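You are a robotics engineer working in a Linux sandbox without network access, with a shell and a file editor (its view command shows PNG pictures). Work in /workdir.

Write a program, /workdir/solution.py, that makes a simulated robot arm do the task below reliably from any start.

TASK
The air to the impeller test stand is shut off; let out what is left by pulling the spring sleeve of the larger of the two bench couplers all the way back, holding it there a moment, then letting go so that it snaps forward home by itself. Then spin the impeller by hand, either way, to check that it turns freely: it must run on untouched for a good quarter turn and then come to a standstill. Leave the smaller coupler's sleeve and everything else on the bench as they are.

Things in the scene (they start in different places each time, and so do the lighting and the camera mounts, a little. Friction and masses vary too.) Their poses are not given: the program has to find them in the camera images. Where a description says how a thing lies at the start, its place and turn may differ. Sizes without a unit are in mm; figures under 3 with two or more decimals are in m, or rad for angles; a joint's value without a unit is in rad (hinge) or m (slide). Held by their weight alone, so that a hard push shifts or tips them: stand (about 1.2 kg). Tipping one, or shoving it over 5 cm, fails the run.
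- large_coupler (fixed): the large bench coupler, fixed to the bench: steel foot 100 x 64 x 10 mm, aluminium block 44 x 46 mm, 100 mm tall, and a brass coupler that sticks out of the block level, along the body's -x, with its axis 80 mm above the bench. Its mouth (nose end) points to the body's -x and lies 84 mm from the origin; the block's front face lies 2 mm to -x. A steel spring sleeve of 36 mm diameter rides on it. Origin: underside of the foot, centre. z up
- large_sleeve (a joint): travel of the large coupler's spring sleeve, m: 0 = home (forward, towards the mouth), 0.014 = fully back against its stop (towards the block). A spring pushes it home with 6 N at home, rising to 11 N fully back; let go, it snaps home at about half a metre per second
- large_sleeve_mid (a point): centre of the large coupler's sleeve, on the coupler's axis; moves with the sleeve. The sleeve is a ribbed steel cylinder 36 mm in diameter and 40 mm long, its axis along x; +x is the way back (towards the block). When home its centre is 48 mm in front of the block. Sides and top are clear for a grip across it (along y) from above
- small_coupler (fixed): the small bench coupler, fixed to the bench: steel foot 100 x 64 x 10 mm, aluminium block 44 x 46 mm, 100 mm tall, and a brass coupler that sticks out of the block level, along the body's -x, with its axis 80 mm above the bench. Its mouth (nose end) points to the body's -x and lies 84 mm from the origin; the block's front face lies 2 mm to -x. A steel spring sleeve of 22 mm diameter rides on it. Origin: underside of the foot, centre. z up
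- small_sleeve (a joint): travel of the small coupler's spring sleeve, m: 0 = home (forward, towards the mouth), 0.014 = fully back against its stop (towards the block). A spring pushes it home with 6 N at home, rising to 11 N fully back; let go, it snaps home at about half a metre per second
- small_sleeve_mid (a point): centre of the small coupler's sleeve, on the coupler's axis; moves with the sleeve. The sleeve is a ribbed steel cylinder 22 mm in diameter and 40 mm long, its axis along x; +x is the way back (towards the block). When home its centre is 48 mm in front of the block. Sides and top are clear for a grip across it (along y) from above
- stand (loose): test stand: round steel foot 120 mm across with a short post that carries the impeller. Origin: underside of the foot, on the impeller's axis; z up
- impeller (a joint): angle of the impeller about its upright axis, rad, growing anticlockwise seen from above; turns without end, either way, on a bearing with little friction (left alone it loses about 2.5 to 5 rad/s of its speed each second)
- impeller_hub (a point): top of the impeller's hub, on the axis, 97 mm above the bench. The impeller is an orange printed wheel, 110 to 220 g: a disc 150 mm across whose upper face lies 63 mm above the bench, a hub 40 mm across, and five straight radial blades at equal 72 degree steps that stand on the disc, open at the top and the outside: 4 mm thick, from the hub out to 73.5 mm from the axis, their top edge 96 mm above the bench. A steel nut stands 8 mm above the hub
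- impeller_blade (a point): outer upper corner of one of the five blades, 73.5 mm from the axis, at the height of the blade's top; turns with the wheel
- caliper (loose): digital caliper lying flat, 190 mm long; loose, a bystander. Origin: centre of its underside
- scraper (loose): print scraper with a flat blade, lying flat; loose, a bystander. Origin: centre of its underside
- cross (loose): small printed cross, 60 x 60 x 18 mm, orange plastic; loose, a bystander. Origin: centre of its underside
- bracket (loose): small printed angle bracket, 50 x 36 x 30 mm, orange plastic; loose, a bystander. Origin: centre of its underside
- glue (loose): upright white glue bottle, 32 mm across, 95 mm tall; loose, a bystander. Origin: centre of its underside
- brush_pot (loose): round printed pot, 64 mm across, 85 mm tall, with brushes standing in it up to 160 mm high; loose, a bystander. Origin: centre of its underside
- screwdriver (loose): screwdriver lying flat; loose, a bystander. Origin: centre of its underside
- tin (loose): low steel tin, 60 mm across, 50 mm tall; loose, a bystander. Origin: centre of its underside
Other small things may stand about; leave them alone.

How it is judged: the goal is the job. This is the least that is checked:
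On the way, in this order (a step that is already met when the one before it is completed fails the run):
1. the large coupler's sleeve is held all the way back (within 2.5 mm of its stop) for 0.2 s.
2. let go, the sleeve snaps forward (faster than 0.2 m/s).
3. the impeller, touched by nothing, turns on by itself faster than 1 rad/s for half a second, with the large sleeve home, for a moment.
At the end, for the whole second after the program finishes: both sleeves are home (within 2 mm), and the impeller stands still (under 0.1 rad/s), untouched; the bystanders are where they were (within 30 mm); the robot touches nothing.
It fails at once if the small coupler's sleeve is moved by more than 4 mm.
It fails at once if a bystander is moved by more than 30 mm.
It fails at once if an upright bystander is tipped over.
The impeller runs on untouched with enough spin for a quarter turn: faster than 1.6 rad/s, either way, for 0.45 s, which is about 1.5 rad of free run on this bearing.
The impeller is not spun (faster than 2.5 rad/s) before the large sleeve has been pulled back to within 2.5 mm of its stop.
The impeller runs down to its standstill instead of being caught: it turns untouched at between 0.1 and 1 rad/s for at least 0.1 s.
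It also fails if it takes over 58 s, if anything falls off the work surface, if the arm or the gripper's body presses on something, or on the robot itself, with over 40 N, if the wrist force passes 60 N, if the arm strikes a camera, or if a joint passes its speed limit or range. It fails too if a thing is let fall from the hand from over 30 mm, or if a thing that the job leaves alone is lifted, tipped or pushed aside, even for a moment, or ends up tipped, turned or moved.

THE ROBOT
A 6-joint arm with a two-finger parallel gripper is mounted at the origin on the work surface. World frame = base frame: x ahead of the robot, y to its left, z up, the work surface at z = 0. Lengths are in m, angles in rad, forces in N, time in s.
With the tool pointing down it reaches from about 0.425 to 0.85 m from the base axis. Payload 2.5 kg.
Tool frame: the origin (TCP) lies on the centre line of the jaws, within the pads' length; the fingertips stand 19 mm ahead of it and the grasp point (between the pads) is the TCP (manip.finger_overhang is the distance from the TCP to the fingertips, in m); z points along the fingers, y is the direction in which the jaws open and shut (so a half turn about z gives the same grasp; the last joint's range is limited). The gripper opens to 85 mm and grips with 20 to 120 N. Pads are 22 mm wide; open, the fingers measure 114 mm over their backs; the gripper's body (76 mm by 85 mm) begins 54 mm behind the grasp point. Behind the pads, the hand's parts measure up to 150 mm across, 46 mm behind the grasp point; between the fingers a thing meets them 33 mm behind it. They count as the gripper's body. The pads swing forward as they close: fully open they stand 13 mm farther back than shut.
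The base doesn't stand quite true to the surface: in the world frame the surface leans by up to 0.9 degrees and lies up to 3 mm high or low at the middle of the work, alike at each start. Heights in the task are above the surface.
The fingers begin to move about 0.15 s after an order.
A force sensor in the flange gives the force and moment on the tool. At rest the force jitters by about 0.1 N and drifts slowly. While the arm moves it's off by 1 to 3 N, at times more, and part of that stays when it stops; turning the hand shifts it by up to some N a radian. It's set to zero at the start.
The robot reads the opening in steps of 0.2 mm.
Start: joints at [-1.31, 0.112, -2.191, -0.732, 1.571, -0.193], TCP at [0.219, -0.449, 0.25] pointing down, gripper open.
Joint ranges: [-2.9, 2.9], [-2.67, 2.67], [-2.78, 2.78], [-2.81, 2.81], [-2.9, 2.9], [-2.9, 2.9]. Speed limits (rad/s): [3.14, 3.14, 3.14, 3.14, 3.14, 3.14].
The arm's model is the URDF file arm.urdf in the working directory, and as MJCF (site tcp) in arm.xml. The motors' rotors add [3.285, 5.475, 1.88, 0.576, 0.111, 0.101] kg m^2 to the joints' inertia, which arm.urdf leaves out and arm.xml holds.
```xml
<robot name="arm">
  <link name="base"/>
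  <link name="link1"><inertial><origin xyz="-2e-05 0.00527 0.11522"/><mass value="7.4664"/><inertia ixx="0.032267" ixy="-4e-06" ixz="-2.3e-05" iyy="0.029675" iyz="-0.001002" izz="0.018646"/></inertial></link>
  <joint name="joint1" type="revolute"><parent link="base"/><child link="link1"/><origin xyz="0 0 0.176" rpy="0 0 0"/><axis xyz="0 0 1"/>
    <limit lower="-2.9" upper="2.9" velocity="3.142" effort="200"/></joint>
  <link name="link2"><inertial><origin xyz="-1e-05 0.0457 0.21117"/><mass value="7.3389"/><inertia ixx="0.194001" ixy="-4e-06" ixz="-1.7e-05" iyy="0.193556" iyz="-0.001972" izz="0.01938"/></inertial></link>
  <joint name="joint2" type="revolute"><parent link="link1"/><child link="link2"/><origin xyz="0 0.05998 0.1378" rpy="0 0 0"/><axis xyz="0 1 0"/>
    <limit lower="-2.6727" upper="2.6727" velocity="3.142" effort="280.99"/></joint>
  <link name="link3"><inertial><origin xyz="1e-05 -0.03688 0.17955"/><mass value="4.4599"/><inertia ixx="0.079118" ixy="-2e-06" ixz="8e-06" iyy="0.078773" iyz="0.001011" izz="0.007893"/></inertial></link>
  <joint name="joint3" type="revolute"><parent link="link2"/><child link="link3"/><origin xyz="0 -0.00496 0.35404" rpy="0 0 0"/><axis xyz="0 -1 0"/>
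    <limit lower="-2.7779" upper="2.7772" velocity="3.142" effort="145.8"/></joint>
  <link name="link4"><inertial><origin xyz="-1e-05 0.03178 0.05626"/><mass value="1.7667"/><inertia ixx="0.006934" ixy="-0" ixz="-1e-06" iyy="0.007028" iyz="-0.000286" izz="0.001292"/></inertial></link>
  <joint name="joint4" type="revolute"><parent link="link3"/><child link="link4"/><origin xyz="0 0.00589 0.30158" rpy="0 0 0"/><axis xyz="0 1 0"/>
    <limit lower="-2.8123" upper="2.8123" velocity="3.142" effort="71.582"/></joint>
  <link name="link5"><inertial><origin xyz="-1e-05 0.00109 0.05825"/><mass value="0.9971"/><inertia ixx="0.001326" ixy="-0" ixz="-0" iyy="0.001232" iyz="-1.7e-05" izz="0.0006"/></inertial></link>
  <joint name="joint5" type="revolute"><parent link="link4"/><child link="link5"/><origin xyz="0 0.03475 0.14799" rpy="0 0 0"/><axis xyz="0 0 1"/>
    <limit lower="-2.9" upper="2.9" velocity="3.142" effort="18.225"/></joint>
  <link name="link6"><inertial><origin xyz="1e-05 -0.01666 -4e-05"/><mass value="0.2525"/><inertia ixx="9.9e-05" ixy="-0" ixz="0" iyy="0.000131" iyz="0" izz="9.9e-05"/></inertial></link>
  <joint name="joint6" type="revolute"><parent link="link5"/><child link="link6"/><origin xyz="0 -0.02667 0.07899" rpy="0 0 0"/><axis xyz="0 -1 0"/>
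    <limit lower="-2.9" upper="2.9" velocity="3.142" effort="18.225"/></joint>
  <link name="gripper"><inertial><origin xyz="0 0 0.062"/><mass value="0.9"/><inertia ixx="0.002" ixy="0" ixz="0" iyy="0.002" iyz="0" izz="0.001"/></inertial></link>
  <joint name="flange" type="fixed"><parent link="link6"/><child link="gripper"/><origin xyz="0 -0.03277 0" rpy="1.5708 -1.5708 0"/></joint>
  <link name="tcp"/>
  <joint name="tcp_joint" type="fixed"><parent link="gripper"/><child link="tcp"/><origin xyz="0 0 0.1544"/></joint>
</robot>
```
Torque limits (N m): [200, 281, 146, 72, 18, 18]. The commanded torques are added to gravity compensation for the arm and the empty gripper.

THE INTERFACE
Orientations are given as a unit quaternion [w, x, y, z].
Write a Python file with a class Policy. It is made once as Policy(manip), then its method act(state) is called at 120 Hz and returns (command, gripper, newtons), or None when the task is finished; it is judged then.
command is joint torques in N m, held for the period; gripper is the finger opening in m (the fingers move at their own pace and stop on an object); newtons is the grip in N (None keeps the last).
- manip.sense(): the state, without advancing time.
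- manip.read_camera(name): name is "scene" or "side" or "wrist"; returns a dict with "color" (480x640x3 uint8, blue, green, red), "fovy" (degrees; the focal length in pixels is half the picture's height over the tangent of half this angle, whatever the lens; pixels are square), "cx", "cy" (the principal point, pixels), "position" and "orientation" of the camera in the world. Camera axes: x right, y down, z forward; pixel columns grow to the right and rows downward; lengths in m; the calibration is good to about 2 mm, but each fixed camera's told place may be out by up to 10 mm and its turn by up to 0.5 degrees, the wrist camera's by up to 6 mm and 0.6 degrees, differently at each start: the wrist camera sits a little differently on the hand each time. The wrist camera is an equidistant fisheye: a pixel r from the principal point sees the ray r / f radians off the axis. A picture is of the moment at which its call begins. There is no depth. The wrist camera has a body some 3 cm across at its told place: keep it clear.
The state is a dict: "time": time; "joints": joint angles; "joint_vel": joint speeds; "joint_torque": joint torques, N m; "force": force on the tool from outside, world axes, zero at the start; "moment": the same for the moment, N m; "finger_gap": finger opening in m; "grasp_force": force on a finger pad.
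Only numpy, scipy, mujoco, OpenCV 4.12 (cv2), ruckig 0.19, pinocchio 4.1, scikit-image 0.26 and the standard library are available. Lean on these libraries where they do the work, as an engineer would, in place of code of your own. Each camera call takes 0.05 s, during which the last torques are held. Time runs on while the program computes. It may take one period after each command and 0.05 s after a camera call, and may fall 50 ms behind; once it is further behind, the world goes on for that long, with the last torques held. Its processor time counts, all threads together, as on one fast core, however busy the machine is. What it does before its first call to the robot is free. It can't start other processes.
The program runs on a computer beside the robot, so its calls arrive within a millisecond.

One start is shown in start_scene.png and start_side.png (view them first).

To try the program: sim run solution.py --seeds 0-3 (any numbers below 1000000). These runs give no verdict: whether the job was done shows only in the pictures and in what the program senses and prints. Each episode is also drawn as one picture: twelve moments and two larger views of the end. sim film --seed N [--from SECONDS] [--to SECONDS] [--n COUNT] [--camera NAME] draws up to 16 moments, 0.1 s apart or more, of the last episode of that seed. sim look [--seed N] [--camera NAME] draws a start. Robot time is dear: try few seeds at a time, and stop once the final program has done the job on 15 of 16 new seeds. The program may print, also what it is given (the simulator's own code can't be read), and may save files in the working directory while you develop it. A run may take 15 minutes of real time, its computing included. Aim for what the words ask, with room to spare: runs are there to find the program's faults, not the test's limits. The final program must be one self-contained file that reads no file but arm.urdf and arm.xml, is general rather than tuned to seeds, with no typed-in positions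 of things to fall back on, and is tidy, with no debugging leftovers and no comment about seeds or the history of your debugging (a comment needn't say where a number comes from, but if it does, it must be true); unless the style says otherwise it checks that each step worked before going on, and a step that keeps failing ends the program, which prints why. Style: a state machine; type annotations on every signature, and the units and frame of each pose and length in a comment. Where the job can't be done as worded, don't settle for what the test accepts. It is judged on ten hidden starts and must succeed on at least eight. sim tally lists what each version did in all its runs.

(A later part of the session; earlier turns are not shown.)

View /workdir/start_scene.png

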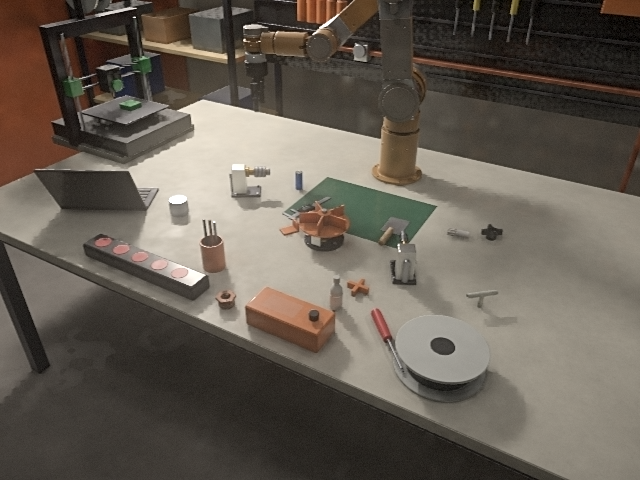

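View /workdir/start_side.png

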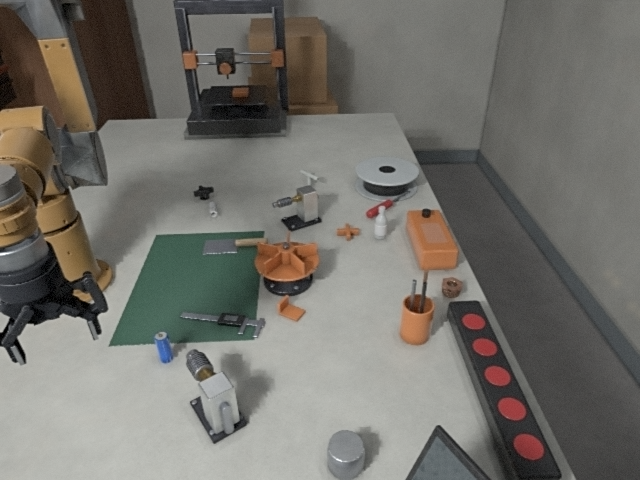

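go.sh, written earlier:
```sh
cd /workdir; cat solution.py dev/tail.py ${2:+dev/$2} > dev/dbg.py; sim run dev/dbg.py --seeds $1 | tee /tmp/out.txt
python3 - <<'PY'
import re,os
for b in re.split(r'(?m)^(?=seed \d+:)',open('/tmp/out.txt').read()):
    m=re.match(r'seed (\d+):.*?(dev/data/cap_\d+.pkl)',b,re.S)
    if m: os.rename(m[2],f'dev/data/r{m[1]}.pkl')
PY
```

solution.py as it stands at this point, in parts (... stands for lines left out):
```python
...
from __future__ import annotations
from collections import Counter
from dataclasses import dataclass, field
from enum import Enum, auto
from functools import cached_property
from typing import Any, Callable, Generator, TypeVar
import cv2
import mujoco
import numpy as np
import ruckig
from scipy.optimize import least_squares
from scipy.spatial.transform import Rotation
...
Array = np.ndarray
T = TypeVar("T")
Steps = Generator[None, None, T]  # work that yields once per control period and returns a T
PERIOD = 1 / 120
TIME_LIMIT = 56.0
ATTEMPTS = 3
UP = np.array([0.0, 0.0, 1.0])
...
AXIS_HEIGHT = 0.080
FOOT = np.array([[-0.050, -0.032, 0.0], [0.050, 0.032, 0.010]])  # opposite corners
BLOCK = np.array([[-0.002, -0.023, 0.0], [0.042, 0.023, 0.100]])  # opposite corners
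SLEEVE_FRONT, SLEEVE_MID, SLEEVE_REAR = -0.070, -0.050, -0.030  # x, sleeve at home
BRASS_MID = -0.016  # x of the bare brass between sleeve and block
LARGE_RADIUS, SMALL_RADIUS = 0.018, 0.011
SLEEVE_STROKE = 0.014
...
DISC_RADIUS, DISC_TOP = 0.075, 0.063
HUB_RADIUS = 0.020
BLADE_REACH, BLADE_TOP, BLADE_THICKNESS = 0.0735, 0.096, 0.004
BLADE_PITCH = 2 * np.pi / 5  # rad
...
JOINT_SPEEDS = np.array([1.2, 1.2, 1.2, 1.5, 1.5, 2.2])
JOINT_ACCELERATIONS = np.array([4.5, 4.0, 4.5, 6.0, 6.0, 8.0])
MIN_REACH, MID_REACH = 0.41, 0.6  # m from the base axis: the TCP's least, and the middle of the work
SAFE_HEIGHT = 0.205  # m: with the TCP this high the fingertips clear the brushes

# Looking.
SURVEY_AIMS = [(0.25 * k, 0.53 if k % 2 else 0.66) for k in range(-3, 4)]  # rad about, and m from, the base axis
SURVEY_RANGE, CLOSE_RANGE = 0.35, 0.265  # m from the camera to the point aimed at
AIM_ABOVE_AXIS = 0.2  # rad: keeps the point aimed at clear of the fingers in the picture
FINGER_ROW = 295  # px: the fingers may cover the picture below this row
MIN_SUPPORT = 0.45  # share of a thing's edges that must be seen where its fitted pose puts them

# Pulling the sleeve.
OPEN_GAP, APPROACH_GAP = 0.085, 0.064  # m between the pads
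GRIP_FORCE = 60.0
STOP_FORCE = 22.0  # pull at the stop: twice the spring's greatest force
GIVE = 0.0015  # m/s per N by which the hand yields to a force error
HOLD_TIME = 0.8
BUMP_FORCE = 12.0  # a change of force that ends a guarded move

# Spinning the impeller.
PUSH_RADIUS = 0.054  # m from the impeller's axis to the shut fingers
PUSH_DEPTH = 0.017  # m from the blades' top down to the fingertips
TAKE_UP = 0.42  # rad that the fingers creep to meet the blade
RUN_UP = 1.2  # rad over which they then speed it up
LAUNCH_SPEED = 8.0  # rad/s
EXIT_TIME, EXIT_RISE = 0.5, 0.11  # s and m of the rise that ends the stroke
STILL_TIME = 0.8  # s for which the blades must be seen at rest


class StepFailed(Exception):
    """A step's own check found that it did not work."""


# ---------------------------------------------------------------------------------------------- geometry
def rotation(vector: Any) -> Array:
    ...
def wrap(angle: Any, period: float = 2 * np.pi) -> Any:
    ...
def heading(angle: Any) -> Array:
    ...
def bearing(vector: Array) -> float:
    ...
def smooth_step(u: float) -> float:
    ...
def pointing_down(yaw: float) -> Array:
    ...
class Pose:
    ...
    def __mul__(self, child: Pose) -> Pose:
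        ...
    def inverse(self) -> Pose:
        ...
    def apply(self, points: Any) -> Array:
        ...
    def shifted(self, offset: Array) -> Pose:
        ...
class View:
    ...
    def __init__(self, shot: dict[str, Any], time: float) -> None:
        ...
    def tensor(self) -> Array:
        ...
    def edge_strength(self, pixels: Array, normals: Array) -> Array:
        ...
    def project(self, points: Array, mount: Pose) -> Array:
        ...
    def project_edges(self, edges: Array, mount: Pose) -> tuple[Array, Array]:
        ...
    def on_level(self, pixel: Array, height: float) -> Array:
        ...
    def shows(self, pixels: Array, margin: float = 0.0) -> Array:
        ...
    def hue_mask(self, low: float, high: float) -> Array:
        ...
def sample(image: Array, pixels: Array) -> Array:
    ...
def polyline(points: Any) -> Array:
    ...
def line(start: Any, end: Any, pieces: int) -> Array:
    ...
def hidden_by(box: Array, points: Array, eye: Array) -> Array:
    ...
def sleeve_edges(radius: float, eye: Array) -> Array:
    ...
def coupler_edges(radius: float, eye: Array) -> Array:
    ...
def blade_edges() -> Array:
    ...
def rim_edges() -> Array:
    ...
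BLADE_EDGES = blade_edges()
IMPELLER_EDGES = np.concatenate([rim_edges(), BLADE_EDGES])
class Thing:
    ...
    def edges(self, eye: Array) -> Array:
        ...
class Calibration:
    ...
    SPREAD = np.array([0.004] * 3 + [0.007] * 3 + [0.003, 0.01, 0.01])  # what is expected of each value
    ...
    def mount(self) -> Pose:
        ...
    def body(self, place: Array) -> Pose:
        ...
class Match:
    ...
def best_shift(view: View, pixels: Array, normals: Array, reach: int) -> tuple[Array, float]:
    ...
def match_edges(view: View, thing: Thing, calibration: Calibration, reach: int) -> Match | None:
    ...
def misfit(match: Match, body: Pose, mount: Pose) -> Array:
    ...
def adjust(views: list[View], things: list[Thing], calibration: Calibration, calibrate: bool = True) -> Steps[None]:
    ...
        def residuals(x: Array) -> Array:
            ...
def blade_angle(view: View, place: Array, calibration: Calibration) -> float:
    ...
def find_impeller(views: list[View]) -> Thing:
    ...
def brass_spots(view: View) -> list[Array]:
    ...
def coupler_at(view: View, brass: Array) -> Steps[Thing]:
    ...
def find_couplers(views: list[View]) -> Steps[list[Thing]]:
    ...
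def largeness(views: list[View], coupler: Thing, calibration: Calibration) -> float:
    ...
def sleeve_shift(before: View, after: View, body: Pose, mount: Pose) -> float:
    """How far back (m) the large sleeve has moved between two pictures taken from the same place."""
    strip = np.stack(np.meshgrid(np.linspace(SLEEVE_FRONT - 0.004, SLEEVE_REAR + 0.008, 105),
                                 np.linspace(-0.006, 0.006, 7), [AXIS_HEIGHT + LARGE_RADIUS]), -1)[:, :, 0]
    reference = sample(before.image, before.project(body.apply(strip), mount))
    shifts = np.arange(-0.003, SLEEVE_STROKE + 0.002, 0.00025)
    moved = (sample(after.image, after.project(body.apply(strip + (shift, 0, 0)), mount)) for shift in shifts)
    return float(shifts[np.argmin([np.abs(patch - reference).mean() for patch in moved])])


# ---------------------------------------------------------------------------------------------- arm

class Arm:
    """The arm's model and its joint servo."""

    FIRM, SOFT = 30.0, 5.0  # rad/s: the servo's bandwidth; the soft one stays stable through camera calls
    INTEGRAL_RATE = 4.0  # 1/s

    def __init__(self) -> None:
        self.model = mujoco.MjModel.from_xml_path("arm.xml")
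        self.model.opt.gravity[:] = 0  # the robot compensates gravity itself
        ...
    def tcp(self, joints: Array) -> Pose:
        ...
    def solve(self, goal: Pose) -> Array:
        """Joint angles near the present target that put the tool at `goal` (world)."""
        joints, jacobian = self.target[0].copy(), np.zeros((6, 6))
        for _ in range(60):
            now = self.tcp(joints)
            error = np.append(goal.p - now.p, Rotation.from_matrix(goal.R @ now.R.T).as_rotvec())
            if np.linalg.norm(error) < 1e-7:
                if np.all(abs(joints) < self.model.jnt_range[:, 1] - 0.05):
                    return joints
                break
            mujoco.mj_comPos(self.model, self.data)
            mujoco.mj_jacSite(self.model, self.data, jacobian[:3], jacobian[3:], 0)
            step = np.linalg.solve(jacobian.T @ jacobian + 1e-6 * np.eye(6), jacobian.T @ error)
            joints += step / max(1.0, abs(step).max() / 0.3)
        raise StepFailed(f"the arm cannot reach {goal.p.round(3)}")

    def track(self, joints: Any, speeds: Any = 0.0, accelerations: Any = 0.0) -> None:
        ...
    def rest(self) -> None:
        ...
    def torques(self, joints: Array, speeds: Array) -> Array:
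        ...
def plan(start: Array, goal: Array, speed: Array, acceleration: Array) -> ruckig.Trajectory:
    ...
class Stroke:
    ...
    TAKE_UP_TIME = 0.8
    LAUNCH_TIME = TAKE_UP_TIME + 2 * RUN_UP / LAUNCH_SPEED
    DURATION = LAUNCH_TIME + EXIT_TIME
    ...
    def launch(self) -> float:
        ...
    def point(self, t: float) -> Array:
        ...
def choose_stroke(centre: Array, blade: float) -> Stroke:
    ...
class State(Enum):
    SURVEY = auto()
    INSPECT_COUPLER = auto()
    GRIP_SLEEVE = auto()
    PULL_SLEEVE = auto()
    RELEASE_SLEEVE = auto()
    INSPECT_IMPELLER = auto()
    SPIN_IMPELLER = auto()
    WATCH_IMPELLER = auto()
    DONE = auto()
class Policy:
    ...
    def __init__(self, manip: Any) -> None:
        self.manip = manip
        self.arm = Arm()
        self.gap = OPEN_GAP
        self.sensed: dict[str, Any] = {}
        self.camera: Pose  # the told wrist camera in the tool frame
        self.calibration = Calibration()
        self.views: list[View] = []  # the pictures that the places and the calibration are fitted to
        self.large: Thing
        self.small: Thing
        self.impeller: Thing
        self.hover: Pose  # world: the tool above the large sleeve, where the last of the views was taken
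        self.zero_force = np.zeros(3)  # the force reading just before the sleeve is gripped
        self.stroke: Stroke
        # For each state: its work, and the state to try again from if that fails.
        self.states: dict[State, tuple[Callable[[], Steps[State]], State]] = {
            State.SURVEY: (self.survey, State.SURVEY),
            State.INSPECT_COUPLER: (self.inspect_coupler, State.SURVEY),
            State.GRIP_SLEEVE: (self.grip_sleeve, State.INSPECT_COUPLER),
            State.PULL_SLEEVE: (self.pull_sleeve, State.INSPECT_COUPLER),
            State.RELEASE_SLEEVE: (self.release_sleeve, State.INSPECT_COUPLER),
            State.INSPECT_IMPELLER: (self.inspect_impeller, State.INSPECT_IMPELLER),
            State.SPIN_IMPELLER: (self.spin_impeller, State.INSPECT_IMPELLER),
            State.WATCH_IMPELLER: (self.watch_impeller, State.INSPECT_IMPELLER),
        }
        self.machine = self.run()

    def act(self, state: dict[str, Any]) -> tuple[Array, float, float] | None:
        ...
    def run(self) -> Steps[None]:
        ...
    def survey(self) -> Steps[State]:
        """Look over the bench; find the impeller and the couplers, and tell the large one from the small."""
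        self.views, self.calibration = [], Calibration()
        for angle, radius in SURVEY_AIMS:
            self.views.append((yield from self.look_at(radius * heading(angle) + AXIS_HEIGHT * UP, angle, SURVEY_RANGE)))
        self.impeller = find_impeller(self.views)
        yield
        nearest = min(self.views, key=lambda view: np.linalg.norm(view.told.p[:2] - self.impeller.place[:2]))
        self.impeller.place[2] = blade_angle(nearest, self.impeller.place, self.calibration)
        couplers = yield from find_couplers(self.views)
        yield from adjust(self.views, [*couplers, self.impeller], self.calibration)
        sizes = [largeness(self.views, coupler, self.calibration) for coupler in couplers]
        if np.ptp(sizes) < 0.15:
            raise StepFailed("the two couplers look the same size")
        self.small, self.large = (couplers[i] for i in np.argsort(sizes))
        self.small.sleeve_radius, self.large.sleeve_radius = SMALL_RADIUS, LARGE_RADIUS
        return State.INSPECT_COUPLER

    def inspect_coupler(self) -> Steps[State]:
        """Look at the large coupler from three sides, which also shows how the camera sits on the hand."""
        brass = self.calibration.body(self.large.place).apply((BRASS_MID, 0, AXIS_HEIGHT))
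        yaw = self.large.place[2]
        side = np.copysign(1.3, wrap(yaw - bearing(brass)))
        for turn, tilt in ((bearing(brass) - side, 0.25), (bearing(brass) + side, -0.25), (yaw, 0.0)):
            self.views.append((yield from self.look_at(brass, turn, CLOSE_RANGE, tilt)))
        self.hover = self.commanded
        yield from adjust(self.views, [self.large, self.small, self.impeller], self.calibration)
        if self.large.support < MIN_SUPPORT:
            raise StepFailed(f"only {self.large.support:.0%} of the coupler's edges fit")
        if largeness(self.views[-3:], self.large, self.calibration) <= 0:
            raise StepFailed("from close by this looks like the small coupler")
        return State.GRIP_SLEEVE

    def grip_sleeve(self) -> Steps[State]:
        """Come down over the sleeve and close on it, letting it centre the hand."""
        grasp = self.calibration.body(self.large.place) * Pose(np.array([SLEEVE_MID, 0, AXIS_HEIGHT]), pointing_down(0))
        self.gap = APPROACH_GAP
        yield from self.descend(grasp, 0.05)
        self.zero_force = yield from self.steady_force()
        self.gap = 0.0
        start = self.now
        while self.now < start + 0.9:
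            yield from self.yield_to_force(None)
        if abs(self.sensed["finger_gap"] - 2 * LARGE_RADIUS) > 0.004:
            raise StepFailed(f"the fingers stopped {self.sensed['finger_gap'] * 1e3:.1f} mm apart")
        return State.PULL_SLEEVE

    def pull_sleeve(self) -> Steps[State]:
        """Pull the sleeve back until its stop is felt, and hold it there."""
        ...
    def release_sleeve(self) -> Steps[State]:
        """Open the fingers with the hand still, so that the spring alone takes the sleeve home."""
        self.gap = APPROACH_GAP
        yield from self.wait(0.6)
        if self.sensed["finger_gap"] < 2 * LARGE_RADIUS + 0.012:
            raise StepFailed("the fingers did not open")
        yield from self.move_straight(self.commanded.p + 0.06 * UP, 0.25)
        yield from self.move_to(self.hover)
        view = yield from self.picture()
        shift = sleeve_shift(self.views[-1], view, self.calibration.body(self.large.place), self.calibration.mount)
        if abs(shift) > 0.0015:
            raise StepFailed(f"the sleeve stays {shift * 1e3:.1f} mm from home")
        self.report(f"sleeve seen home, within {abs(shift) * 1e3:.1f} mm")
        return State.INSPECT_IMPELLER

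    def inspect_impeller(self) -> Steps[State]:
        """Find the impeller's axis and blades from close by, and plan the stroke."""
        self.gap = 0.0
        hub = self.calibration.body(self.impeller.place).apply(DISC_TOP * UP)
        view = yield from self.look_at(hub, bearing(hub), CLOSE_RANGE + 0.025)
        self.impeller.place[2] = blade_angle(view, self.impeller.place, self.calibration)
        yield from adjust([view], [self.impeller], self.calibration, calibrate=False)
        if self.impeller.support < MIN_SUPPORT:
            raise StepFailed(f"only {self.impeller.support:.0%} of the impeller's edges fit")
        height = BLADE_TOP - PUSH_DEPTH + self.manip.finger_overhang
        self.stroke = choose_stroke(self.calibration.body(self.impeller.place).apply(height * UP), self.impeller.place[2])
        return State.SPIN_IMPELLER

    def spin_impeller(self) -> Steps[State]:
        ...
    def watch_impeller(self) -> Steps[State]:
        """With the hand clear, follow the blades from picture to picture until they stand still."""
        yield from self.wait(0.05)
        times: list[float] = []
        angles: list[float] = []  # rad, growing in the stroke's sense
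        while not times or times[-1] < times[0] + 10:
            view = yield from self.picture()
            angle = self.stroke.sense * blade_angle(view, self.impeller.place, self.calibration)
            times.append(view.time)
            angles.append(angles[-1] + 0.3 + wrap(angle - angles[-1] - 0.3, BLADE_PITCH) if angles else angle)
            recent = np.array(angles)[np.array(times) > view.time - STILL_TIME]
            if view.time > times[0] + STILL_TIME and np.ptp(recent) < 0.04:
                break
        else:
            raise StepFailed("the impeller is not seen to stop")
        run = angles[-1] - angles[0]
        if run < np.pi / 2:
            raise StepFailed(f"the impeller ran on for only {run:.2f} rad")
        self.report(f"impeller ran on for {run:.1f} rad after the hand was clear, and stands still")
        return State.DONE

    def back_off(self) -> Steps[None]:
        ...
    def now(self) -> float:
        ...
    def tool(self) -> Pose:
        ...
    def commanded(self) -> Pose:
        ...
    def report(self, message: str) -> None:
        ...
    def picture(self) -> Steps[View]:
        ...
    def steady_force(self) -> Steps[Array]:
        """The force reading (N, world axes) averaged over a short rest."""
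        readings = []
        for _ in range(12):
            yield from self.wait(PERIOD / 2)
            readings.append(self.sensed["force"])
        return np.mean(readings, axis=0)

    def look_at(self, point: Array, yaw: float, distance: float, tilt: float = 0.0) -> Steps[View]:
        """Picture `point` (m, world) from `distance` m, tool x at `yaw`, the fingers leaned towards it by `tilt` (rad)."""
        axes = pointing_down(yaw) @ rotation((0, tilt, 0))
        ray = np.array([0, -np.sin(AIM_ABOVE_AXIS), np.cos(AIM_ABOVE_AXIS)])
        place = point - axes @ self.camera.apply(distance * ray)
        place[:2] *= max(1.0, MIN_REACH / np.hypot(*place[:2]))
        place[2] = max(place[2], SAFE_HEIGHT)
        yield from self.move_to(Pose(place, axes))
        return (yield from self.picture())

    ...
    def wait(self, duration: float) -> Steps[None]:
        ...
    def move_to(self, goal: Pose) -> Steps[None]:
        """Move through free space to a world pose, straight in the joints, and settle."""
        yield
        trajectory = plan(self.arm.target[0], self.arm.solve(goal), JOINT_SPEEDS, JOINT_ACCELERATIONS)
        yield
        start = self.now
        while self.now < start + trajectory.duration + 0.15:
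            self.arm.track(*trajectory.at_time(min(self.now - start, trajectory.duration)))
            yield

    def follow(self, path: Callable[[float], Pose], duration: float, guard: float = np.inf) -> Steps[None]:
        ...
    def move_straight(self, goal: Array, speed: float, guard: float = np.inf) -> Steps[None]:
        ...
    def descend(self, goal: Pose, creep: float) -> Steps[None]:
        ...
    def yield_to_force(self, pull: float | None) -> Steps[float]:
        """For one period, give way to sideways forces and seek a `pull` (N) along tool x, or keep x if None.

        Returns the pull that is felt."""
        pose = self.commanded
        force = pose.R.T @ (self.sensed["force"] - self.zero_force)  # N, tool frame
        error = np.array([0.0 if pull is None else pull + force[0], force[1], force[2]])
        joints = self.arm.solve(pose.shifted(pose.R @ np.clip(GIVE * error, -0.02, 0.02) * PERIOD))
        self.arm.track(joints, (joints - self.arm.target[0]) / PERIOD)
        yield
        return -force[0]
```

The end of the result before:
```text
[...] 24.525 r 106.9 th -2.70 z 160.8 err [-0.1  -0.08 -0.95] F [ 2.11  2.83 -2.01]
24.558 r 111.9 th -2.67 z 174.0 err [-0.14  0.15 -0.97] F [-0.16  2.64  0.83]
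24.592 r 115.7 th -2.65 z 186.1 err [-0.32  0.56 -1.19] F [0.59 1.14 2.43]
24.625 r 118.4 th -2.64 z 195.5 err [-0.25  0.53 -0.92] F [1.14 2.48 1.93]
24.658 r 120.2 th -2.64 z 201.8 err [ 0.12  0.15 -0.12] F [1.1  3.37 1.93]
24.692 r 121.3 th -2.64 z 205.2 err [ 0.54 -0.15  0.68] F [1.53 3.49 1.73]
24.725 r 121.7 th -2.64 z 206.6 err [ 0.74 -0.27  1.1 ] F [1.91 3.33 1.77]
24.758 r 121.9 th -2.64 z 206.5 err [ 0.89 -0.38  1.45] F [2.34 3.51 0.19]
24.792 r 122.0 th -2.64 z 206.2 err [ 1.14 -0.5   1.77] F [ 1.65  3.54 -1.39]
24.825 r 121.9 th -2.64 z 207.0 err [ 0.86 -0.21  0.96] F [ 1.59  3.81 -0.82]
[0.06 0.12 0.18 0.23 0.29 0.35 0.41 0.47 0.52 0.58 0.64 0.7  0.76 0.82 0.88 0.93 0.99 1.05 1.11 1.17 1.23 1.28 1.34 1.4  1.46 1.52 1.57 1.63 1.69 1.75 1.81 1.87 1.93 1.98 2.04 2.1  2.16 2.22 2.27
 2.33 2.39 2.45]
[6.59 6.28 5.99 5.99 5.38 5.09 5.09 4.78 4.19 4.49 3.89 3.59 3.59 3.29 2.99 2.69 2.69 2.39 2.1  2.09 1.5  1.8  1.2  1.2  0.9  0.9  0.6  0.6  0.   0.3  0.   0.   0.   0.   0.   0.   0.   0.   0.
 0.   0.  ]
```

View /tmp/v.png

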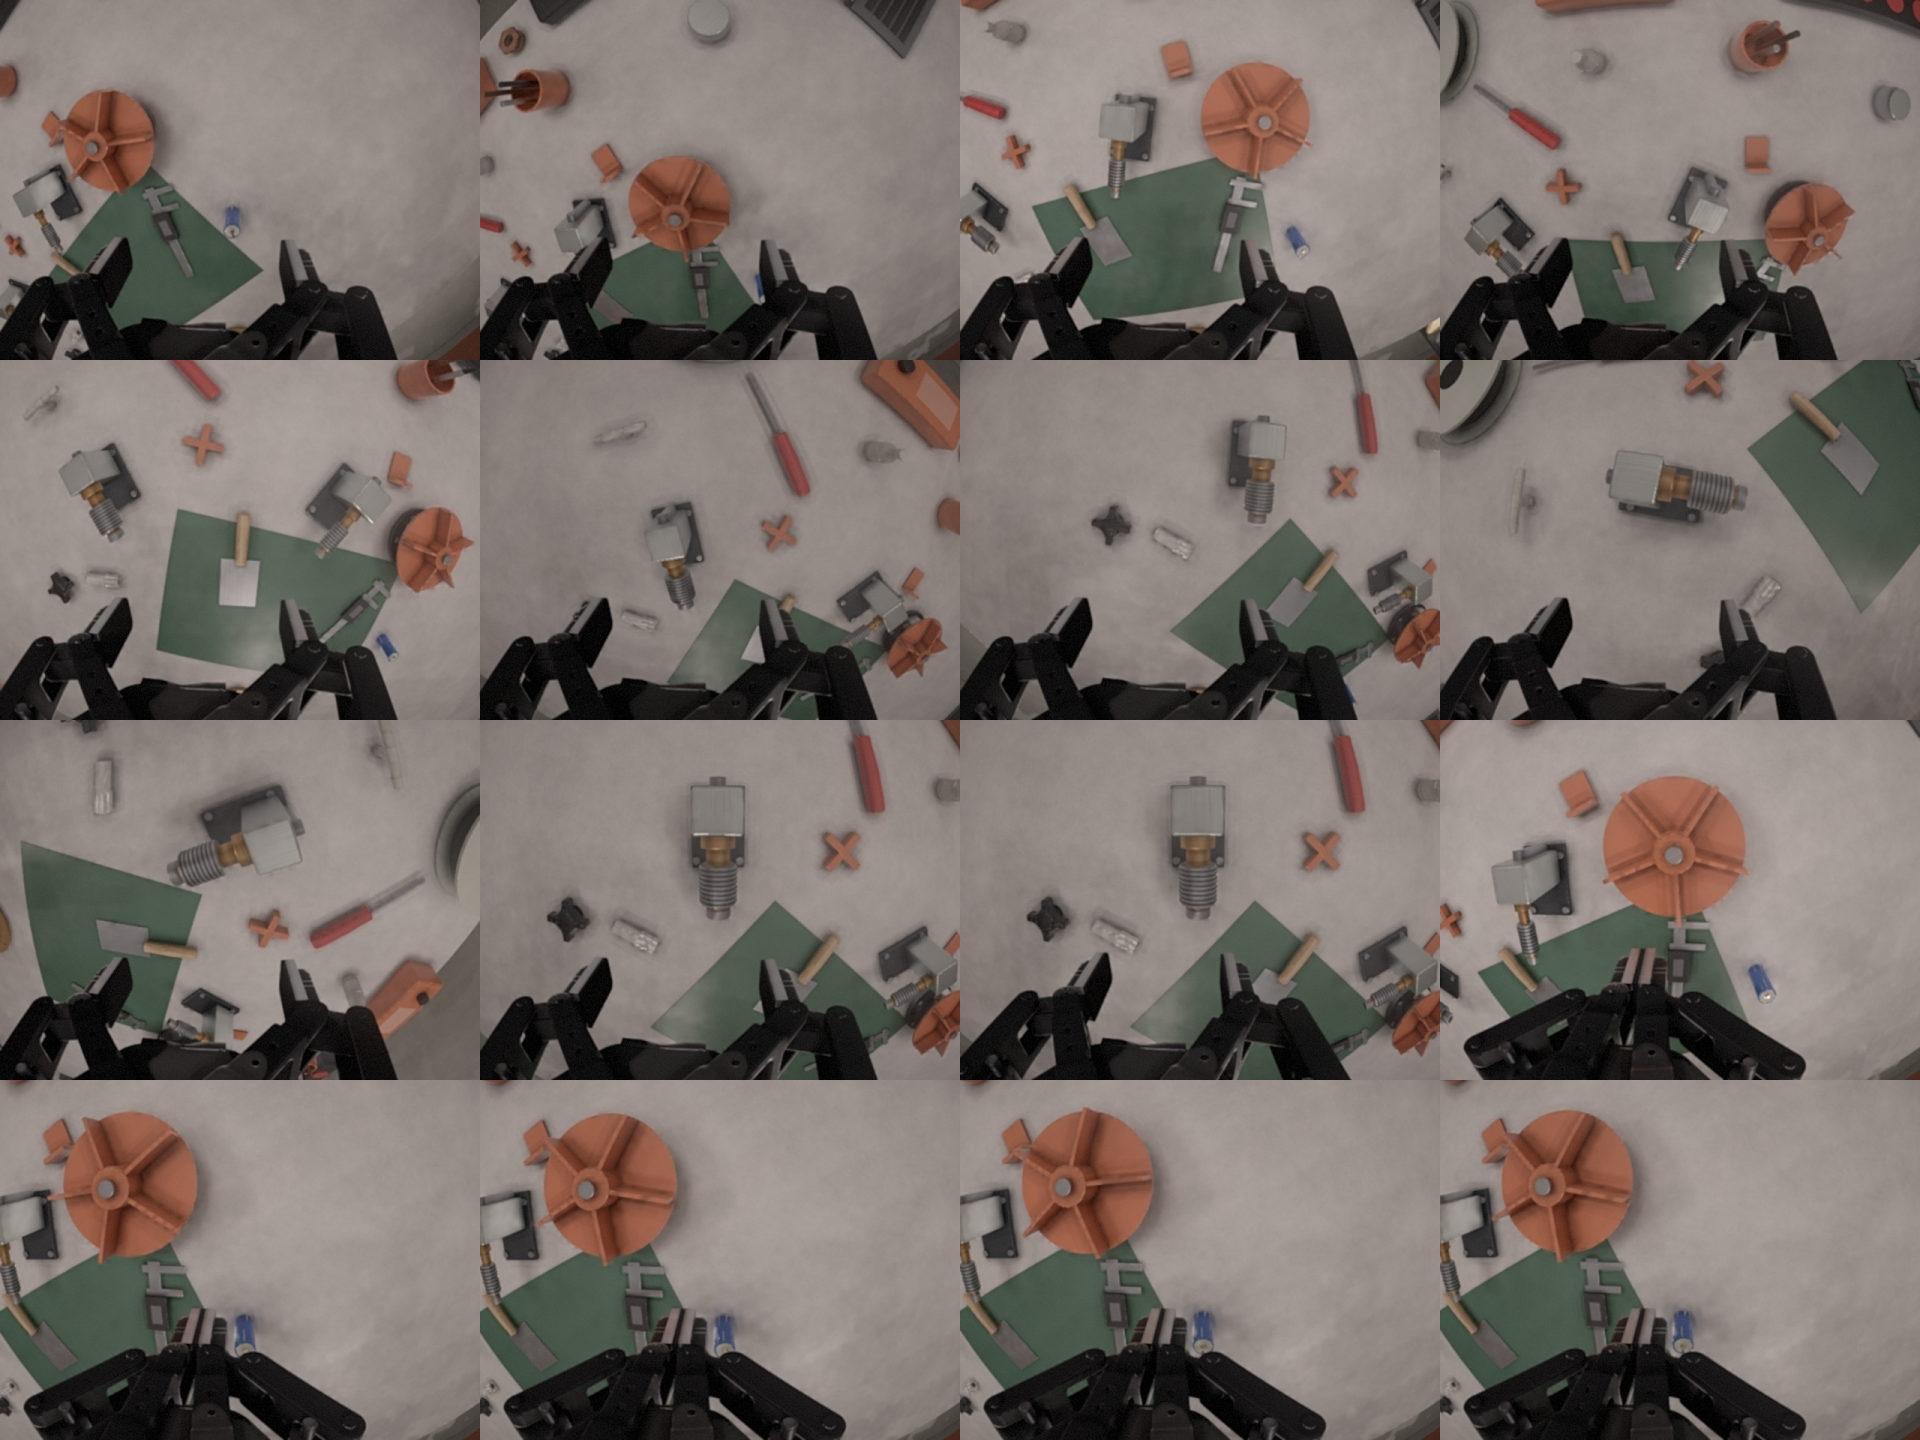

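```bash
cd /workdir; for t in 17.34 17.36 17.38 17.40; do sim film --seed 1 --from $t --to $(python3 -c "print($t+0.1)") --n 2 --camera wrist; done; sim film --seed 1 --from 23.1 --to 24.6 --n 16 --camera wrist; python3 -c "
import cv2,glob,os
for f in sorted(glob.glob('pics/*'),key=os.path.getmtime)[-5:]: print(f,cv2.imread(f).shape)"
```

```text
picture: /workdir/pics/part_0_1.png
picture: /workdir/pics/part_1_1.png
picture: /workdir/pics/part_2_1.png
picture: /workdir/pics/part_3_1.png
picture: /workdir/pics/part_4_1.png
pics/part_0_1.png (450, 1200, 3)
pics/part_1_1.png (450, 1200, 3)
pics/part_2_1.png (450, 1200, 3)
pics/part_3_1.png (450, 1200, 3)
pics/part_4_1.png (900, 1200, 3)
```

```bash
cd /workdir; python3 -c "
import cv2,numpy as np
im=[cv2.imread(f'pics/part_{i}_1.png')[:,:600] for i in range(4)]
cv2.imwrite('/tmp/v.png',np.vstack([np.hstack(im[:2]),np.hstack(im[2:])]))"
```

View /tmp/v.png

View /workdir/pics/part_4_1.png

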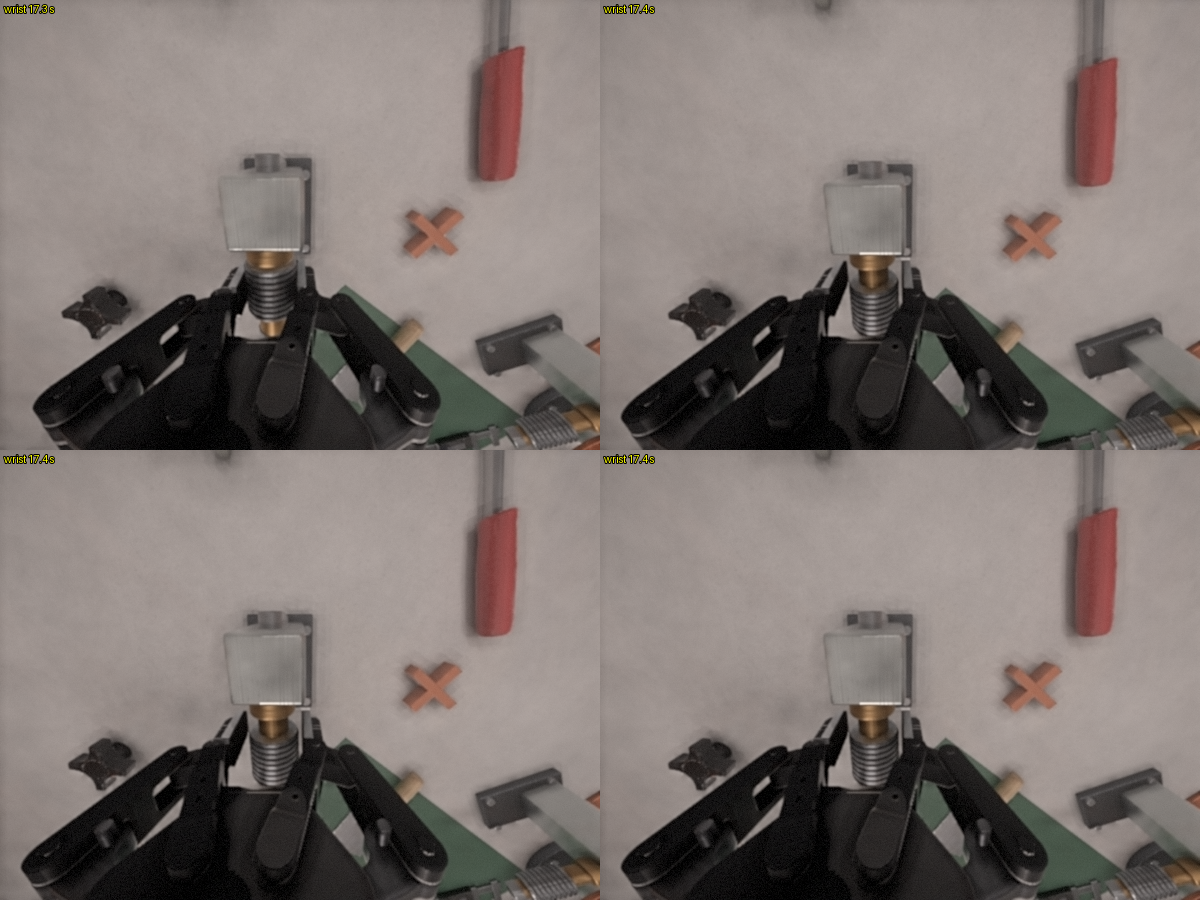

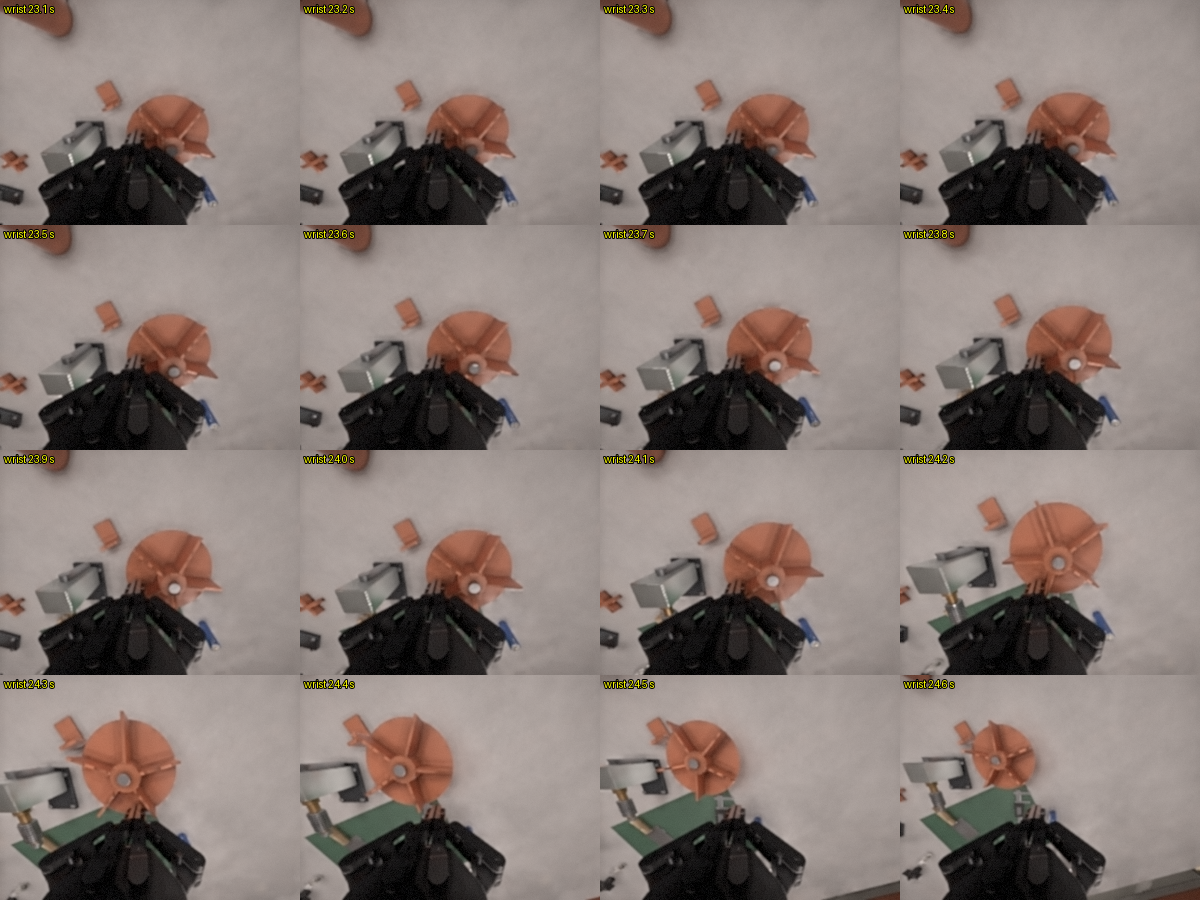

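```bash
cd /workdir; python3 - <<'EOF'
s=open('solution.py').read()
def rep(a,b):
    global s
    assert s.count(a)==1,a
    s=s.replace(a,b)
rep("FIRM, SOFT = 30.0, 5.0","FIRM, SOFT = 23.0, 5.0")
rep('''            if np.linalg.norm(error) < 1e-7:
''','''            if np.linalg.norm(error) < 1e-7:
                joints = wrap(joints)
''')
rep('''        self.zero_force = np.zeros(3)  # the force reading just before the sleeve is gripped
''','''        self.zero_force = np.zeros(3)  # N, world axes: the reading just before the sleeve is gripped
        self.free_bias = np.zeros(6)  # N m: the servo's integral term at that moment
''')
rep('''        self.zero_force = yield from self.steady_force()
''','''        self.zero_force = yield from self.steady_force()
        self.free_bias = self.arm.bias.copy()
''')
rep('''        self.gap = APPROACH_GAP
        yield from self.wait(0.6)
        if self.sensed["finger_gap"] < 2 * LARGE_RADIUS + 0.012:
            raise StepFailed("the fingers did not open")
''','''        self.gap = APPROACH_GAP
        start = held_at = self.now
        while self.sensed["grasp_force"] > 1.0:
            if self.now > start + 1.0:
                raise StepFailed("the fingers do not open")
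            if -self.felt_force()[0] > 0.6 * STOP_FORCE:
                held_at = self.now
            yield from self.wait(PERIOD / 2)
        self.arm.bias = self.free_bias.copy()  # else the servo keeps pulling, and the hand lurches at the block
        if self.now - held_at > RELEASE_TIME:
            raise StepFailed(f"the pads dragged on the sleeve for {self.now - held_at:.2f} s")
        yield from self.wait(0.4)
''')
rep("HOLD_TIME = 0.8\n","HOLD_TIME = 0.8\nRELEASE_TIME = 0.05  # s within which the pads must come free once the pull falls, for the sleeve to snap\n")
rep('''        pose = self.commanded
        force = pose.R.T @ (self.sensed["force"] - self.zero_force)  # N, tool frame
''','''        pose, force = self.commanded, self.felt_force()
''')
rep('''    def look_at(''','''    def felt_force(self) -> Array:
        """The force (N, tool frame) that the gripped sleeve puts on the hand."""
        return self.commanded.R.T @ (self.sensed["force"] - self.zero_force)

    def run_to_standstill(self) -> Steps[float]:
        """Follow the blades from picture to picture until they stand still; returns the angle (rad) they turned."""
        times: list[float] = []
        angles: list[float] = []
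        while not times or times[-1] < times[0] + 10:
            view = yield from self.picture()
            angle = blade_angle(view, self.impeller.place, self.calibration)
            times.append(view.time)
            angles.append(angles[-1] + wrap(angle - angles[-1], BLADE_PITCH) if angles else angle)
            recent = np.array(angles)[np.array(times) > view.time - STILL_TIME]
            if view.time > times[0] + STILL_TIME and np.ptp(recent) < STILL_ANGLE:
                return abs(angles[-1] - angles[0])
        raise StepFailed("the impeller is not seen to stop")

    def look_at(''')
a=s.index('        """With the hand clear, follow'); b=s.index("        if run < np.pi / 2")
s=s[:a]+'''        """With the hand clear, see the impeller run on for over a quarter turn and stop by itself."""
        yield from self.wait(0.1)
        run = yield from self.run_to_standstill()
'''+s[b:]
rep("STILL_TIME = 0.8  # s for which the blades must be seen at rest\n","STILL_TIME, STILL_ANGLE = 0.8, 0.12  # a wheel that turns less than this (rad) in this time (s) has stopped\n")
rep('''        view = yield from self.look_at(hub, bearing(hub), CLOSE_RANGE + 0.025)
''','''        yield from self.aim_at(hub, bearing(hub), IMPELLER_RANGE)
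        yield from self.run_to_standstill()
        view = yield from self.picture()
''')
rep('''    def look_at(self, point: Array, yaw: float, distance: float, tilt: float = 0.0) -> Steps[View]:
        """Picture `point` (m, world) from `distance` m, tool x at `yaw`, the fingers leaned towards it by `tilt` (rad)."""''','''    def aim_at(self, point: Array, yaw: float, distance: float, tilt: float = 0.0) -> Steps[None]:
        """Aim the camera at `point` (m, world) from `distance` m; tool x at `yaw`, pitched up by `tilt` (rad)."""''')
rep('''        yield from self.move_to(Pose(place, axes))
        return (yield from self.picture())
''','''        yield from self.move_to(Pose(place, axes))
''')
rep('''            self.views.append((yield from self.look_at(radius * heading(angle) + AXIS_HEIGHT * UP, angle, SURVEY_RANGE)))
''','''            yield from self.aim_at(radius * heading(angle) + AXIS_HEIGHT * UP, angle, SURVEY_RANGE)
            self.views.append((yield from self.picture()))
''')
rep('''            self.views.append((yield from self.look_at(brass, turn, CLOSE_RANGE, tilt)))
''','''            yield from self.aim_at(brass, turn, COUPLER_RANGE, tilt)
            self.views.append((yield from self.picture()))
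''')
rep("SURVEY_RANGE, CLOSE_RANGE = 0.35, 0.265","SURVEY_RANGE, COUPLER_RANGE, IMPELLER_RANGE = 0.35, 0.265, 0.29")
rep("LAUNCH_SPEED = 8.0","LAUNCH_SPEED = 7.5")
rep("trajectory.duration + 0.15","trajectory.duration + 0.2")
open('solution.py','w').write(s)
EOF
bash dev/go.sh 2-5
```

```text
seed 2: ran (30.27 s, 0.25 s of it while the program computed)
  peaks (forces smoothed over 0.04 s; joint_speed as a share of its limit): {'wrist_N': 27.63, 'joint_speed': 0.71}
  printed:
    SURVEY 7.7 cal [ 0.0003 -0.0051 -0.0019 -0.0015 -0.0001 -0.004  -0.0004  0.0036 -0.0006] L [ 0.4014 -0.3947 -0.5048] sup [0.89 0.88 0.8 ] size 0.55 -0.57
    INSPECT_COUPLER 12.7 cal [-0.0006 -0.0053 -0.0004  0.0002 -0.0008 -0.0063 -0.0023  0.0059 -0.0025] L [ 0.4025 -0.3937 -0.5006] sup [0.82 0.88 0.78] size 0.65 -0.57
    grip gap 0.03474 tcp in body [-0.0499  0.0003  0.0804]
     18.2 s  sleeve held at its stop: 14.2 mm back, 26.5 N
     20.2 s  sleeve seen home, within 0.0 mm
    imp [0.6572 0.0044 0.6985] 0.9 1
     28.9 s  impeller ran on for 4.7 rad after the hand was clear, and stands still
     28.9 s  done
    dev/data/cap_1799219379939769243.pkl
seed 3: stopped at 28.82 s: the program stopped with an error, or used up its computing time (28.82 s, 0.2 s of it while the program computed)
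  peaks (forces smoothed over 0.04 s; joint_speed as a share of its limit): {'wrist_N': 25.59, 'joint_speed': 0.71}
  printed:
    Traceback (most recent call last):
      File "/workdir/dev/dbg.py", line 916, in act
        _pk.dump((s.shots,s.log,ex),open(f,'wb'))
        ~~~~~~~~^^^^^^^^^^^^^^^^^^^^^^^^^^^^^^^^^
    OSError: [Errno 27] File too large
    SURVEY 7.8 cal [ 0.0013 -0.0025 -0.0012  0.0064  0.0069  0.0052 -0.0003  0.001  -0.0056] L [ 0.5068  0.2253 -0.3431] sup [0.82 0.85 0.83] size 0.44 -0.62
    INSPECT_COUPLER 12.2 cal [-0.0013  0.0016  0.0016  0.0097  0.0096  0.0023 -0.0001  0.0026 -0.0105] L [ 0.5028  0.2257 -0.3365] sup [0.79 0.87 0.81] size 0.56 -0.62
    grip gap 0.034547 tcp in body [-0.0498 -0.      0.0804]
     17.5 s  sleeve held at its stop: 14.2 mm back, 23.7 N
     19.5 s  sleeve seen home, within 0.0 mm
    imp [ 0.5768 -0.397   1.0321] 0.88 -1
     28.8 s  impeller ran on for 6.4 rad after the hand was clear, and stands still
     28.8 s  done
    dev/data/cap_1799219366555834091.pkl
seed 4: ran (29.37 s, 0.35 s of it while the program computed)
  peaks (forces smoothed over 0.04 s; joint_speed as a share of its limit): {'wrist_N': 25.04, 'joint_speed': 0.71}
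  printed:
    SURVEY 7.8 cal [-0.0006  0.0023 -0.004   0.0092  0.0027  0.0038 -0.002   0.0042 -0.0033] L [ 0.5899 -0.3861 -0.3855] sup [0.93 0.85 0.83] size 0.41 -0.66
    INSPECT_COUPLER 12.7 cal [ 0.0032  0.0031 -0.006   0.0059 -0.0067  0.0018  0.0006  0.0132  0.0008] L [ 0.5878 -0.3856 -0.3871] sup [0.83 0.84 0.82] size 0.53 -0.67
    grip gap 0.034547 tcp in body [-0.0498  0.0004  0.0804]
     18.0 s  sleeve held at its stop: 14.2 mm back, 23.1 N
     20.0 s  sleeve seen home, within 0.0 mm
    imp [0.5225 0.0325 0.9046] 0.93 1
     28.0 s  impeller ran on for 2.7 rad after the hand was clear, and stands still
     28.0 s  done
    dev/data/cap_1799219361843981411.pkl
seed 5: ran (29.11 s, 0.2 s of it while the program computed)
  peaks (forces smoothed over 0.04 s; joint_speed as a share of its limit): {'wrist_N': 27.61, 'joint_speed': 0.71}
  printed:
    SURVEY 7.6 cal [-0.0016  0.0014 -0.0029  0.0005  0.0035 -0.0068 -0.0015  0.005  -0.0077] L [ 0.5005  0.0606 -0.5075] sup [0.69 0.86 0.84] size -0.02 -0.68
    INSPECT_COUPLER 12.2 cal [-0.0003  0.0069 -0.0013  0.0092 -0.     -0.0088 -0.0008  0.007  -0.0118] L [ 0.4981  0.0601 -0.4676] sup [0.66 0.85 0.83] size 0.07 -0.67
    grip gap 0.03474 tcp in body [-0.0496 -0.0021  0.0804]
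     17.5 s  sleeve held at its stop: 14.2 mm back, 26.0 N
     19.6 s  sleeve seen home, within 0.0 mm
    imp [0.4873 0.2402 0.9851] 0.95 -1
     27.8 s  impeller ran on for 4.1 rad after the hand was clear, and stands still
     27.8 s  done
    dev/data/cap_1799219363888199540.pkl
seed 2 drawn, picture: /workdir/pics/film_15_2.png
seed 3 drawn, picture: /workdir/pics/film_15_3.png
seed 4 drawn, picture: /workdir/pics/film_15_4.png
seed 5 drawn, picture: /workdir/pics/film_15_5.png
4 run
```

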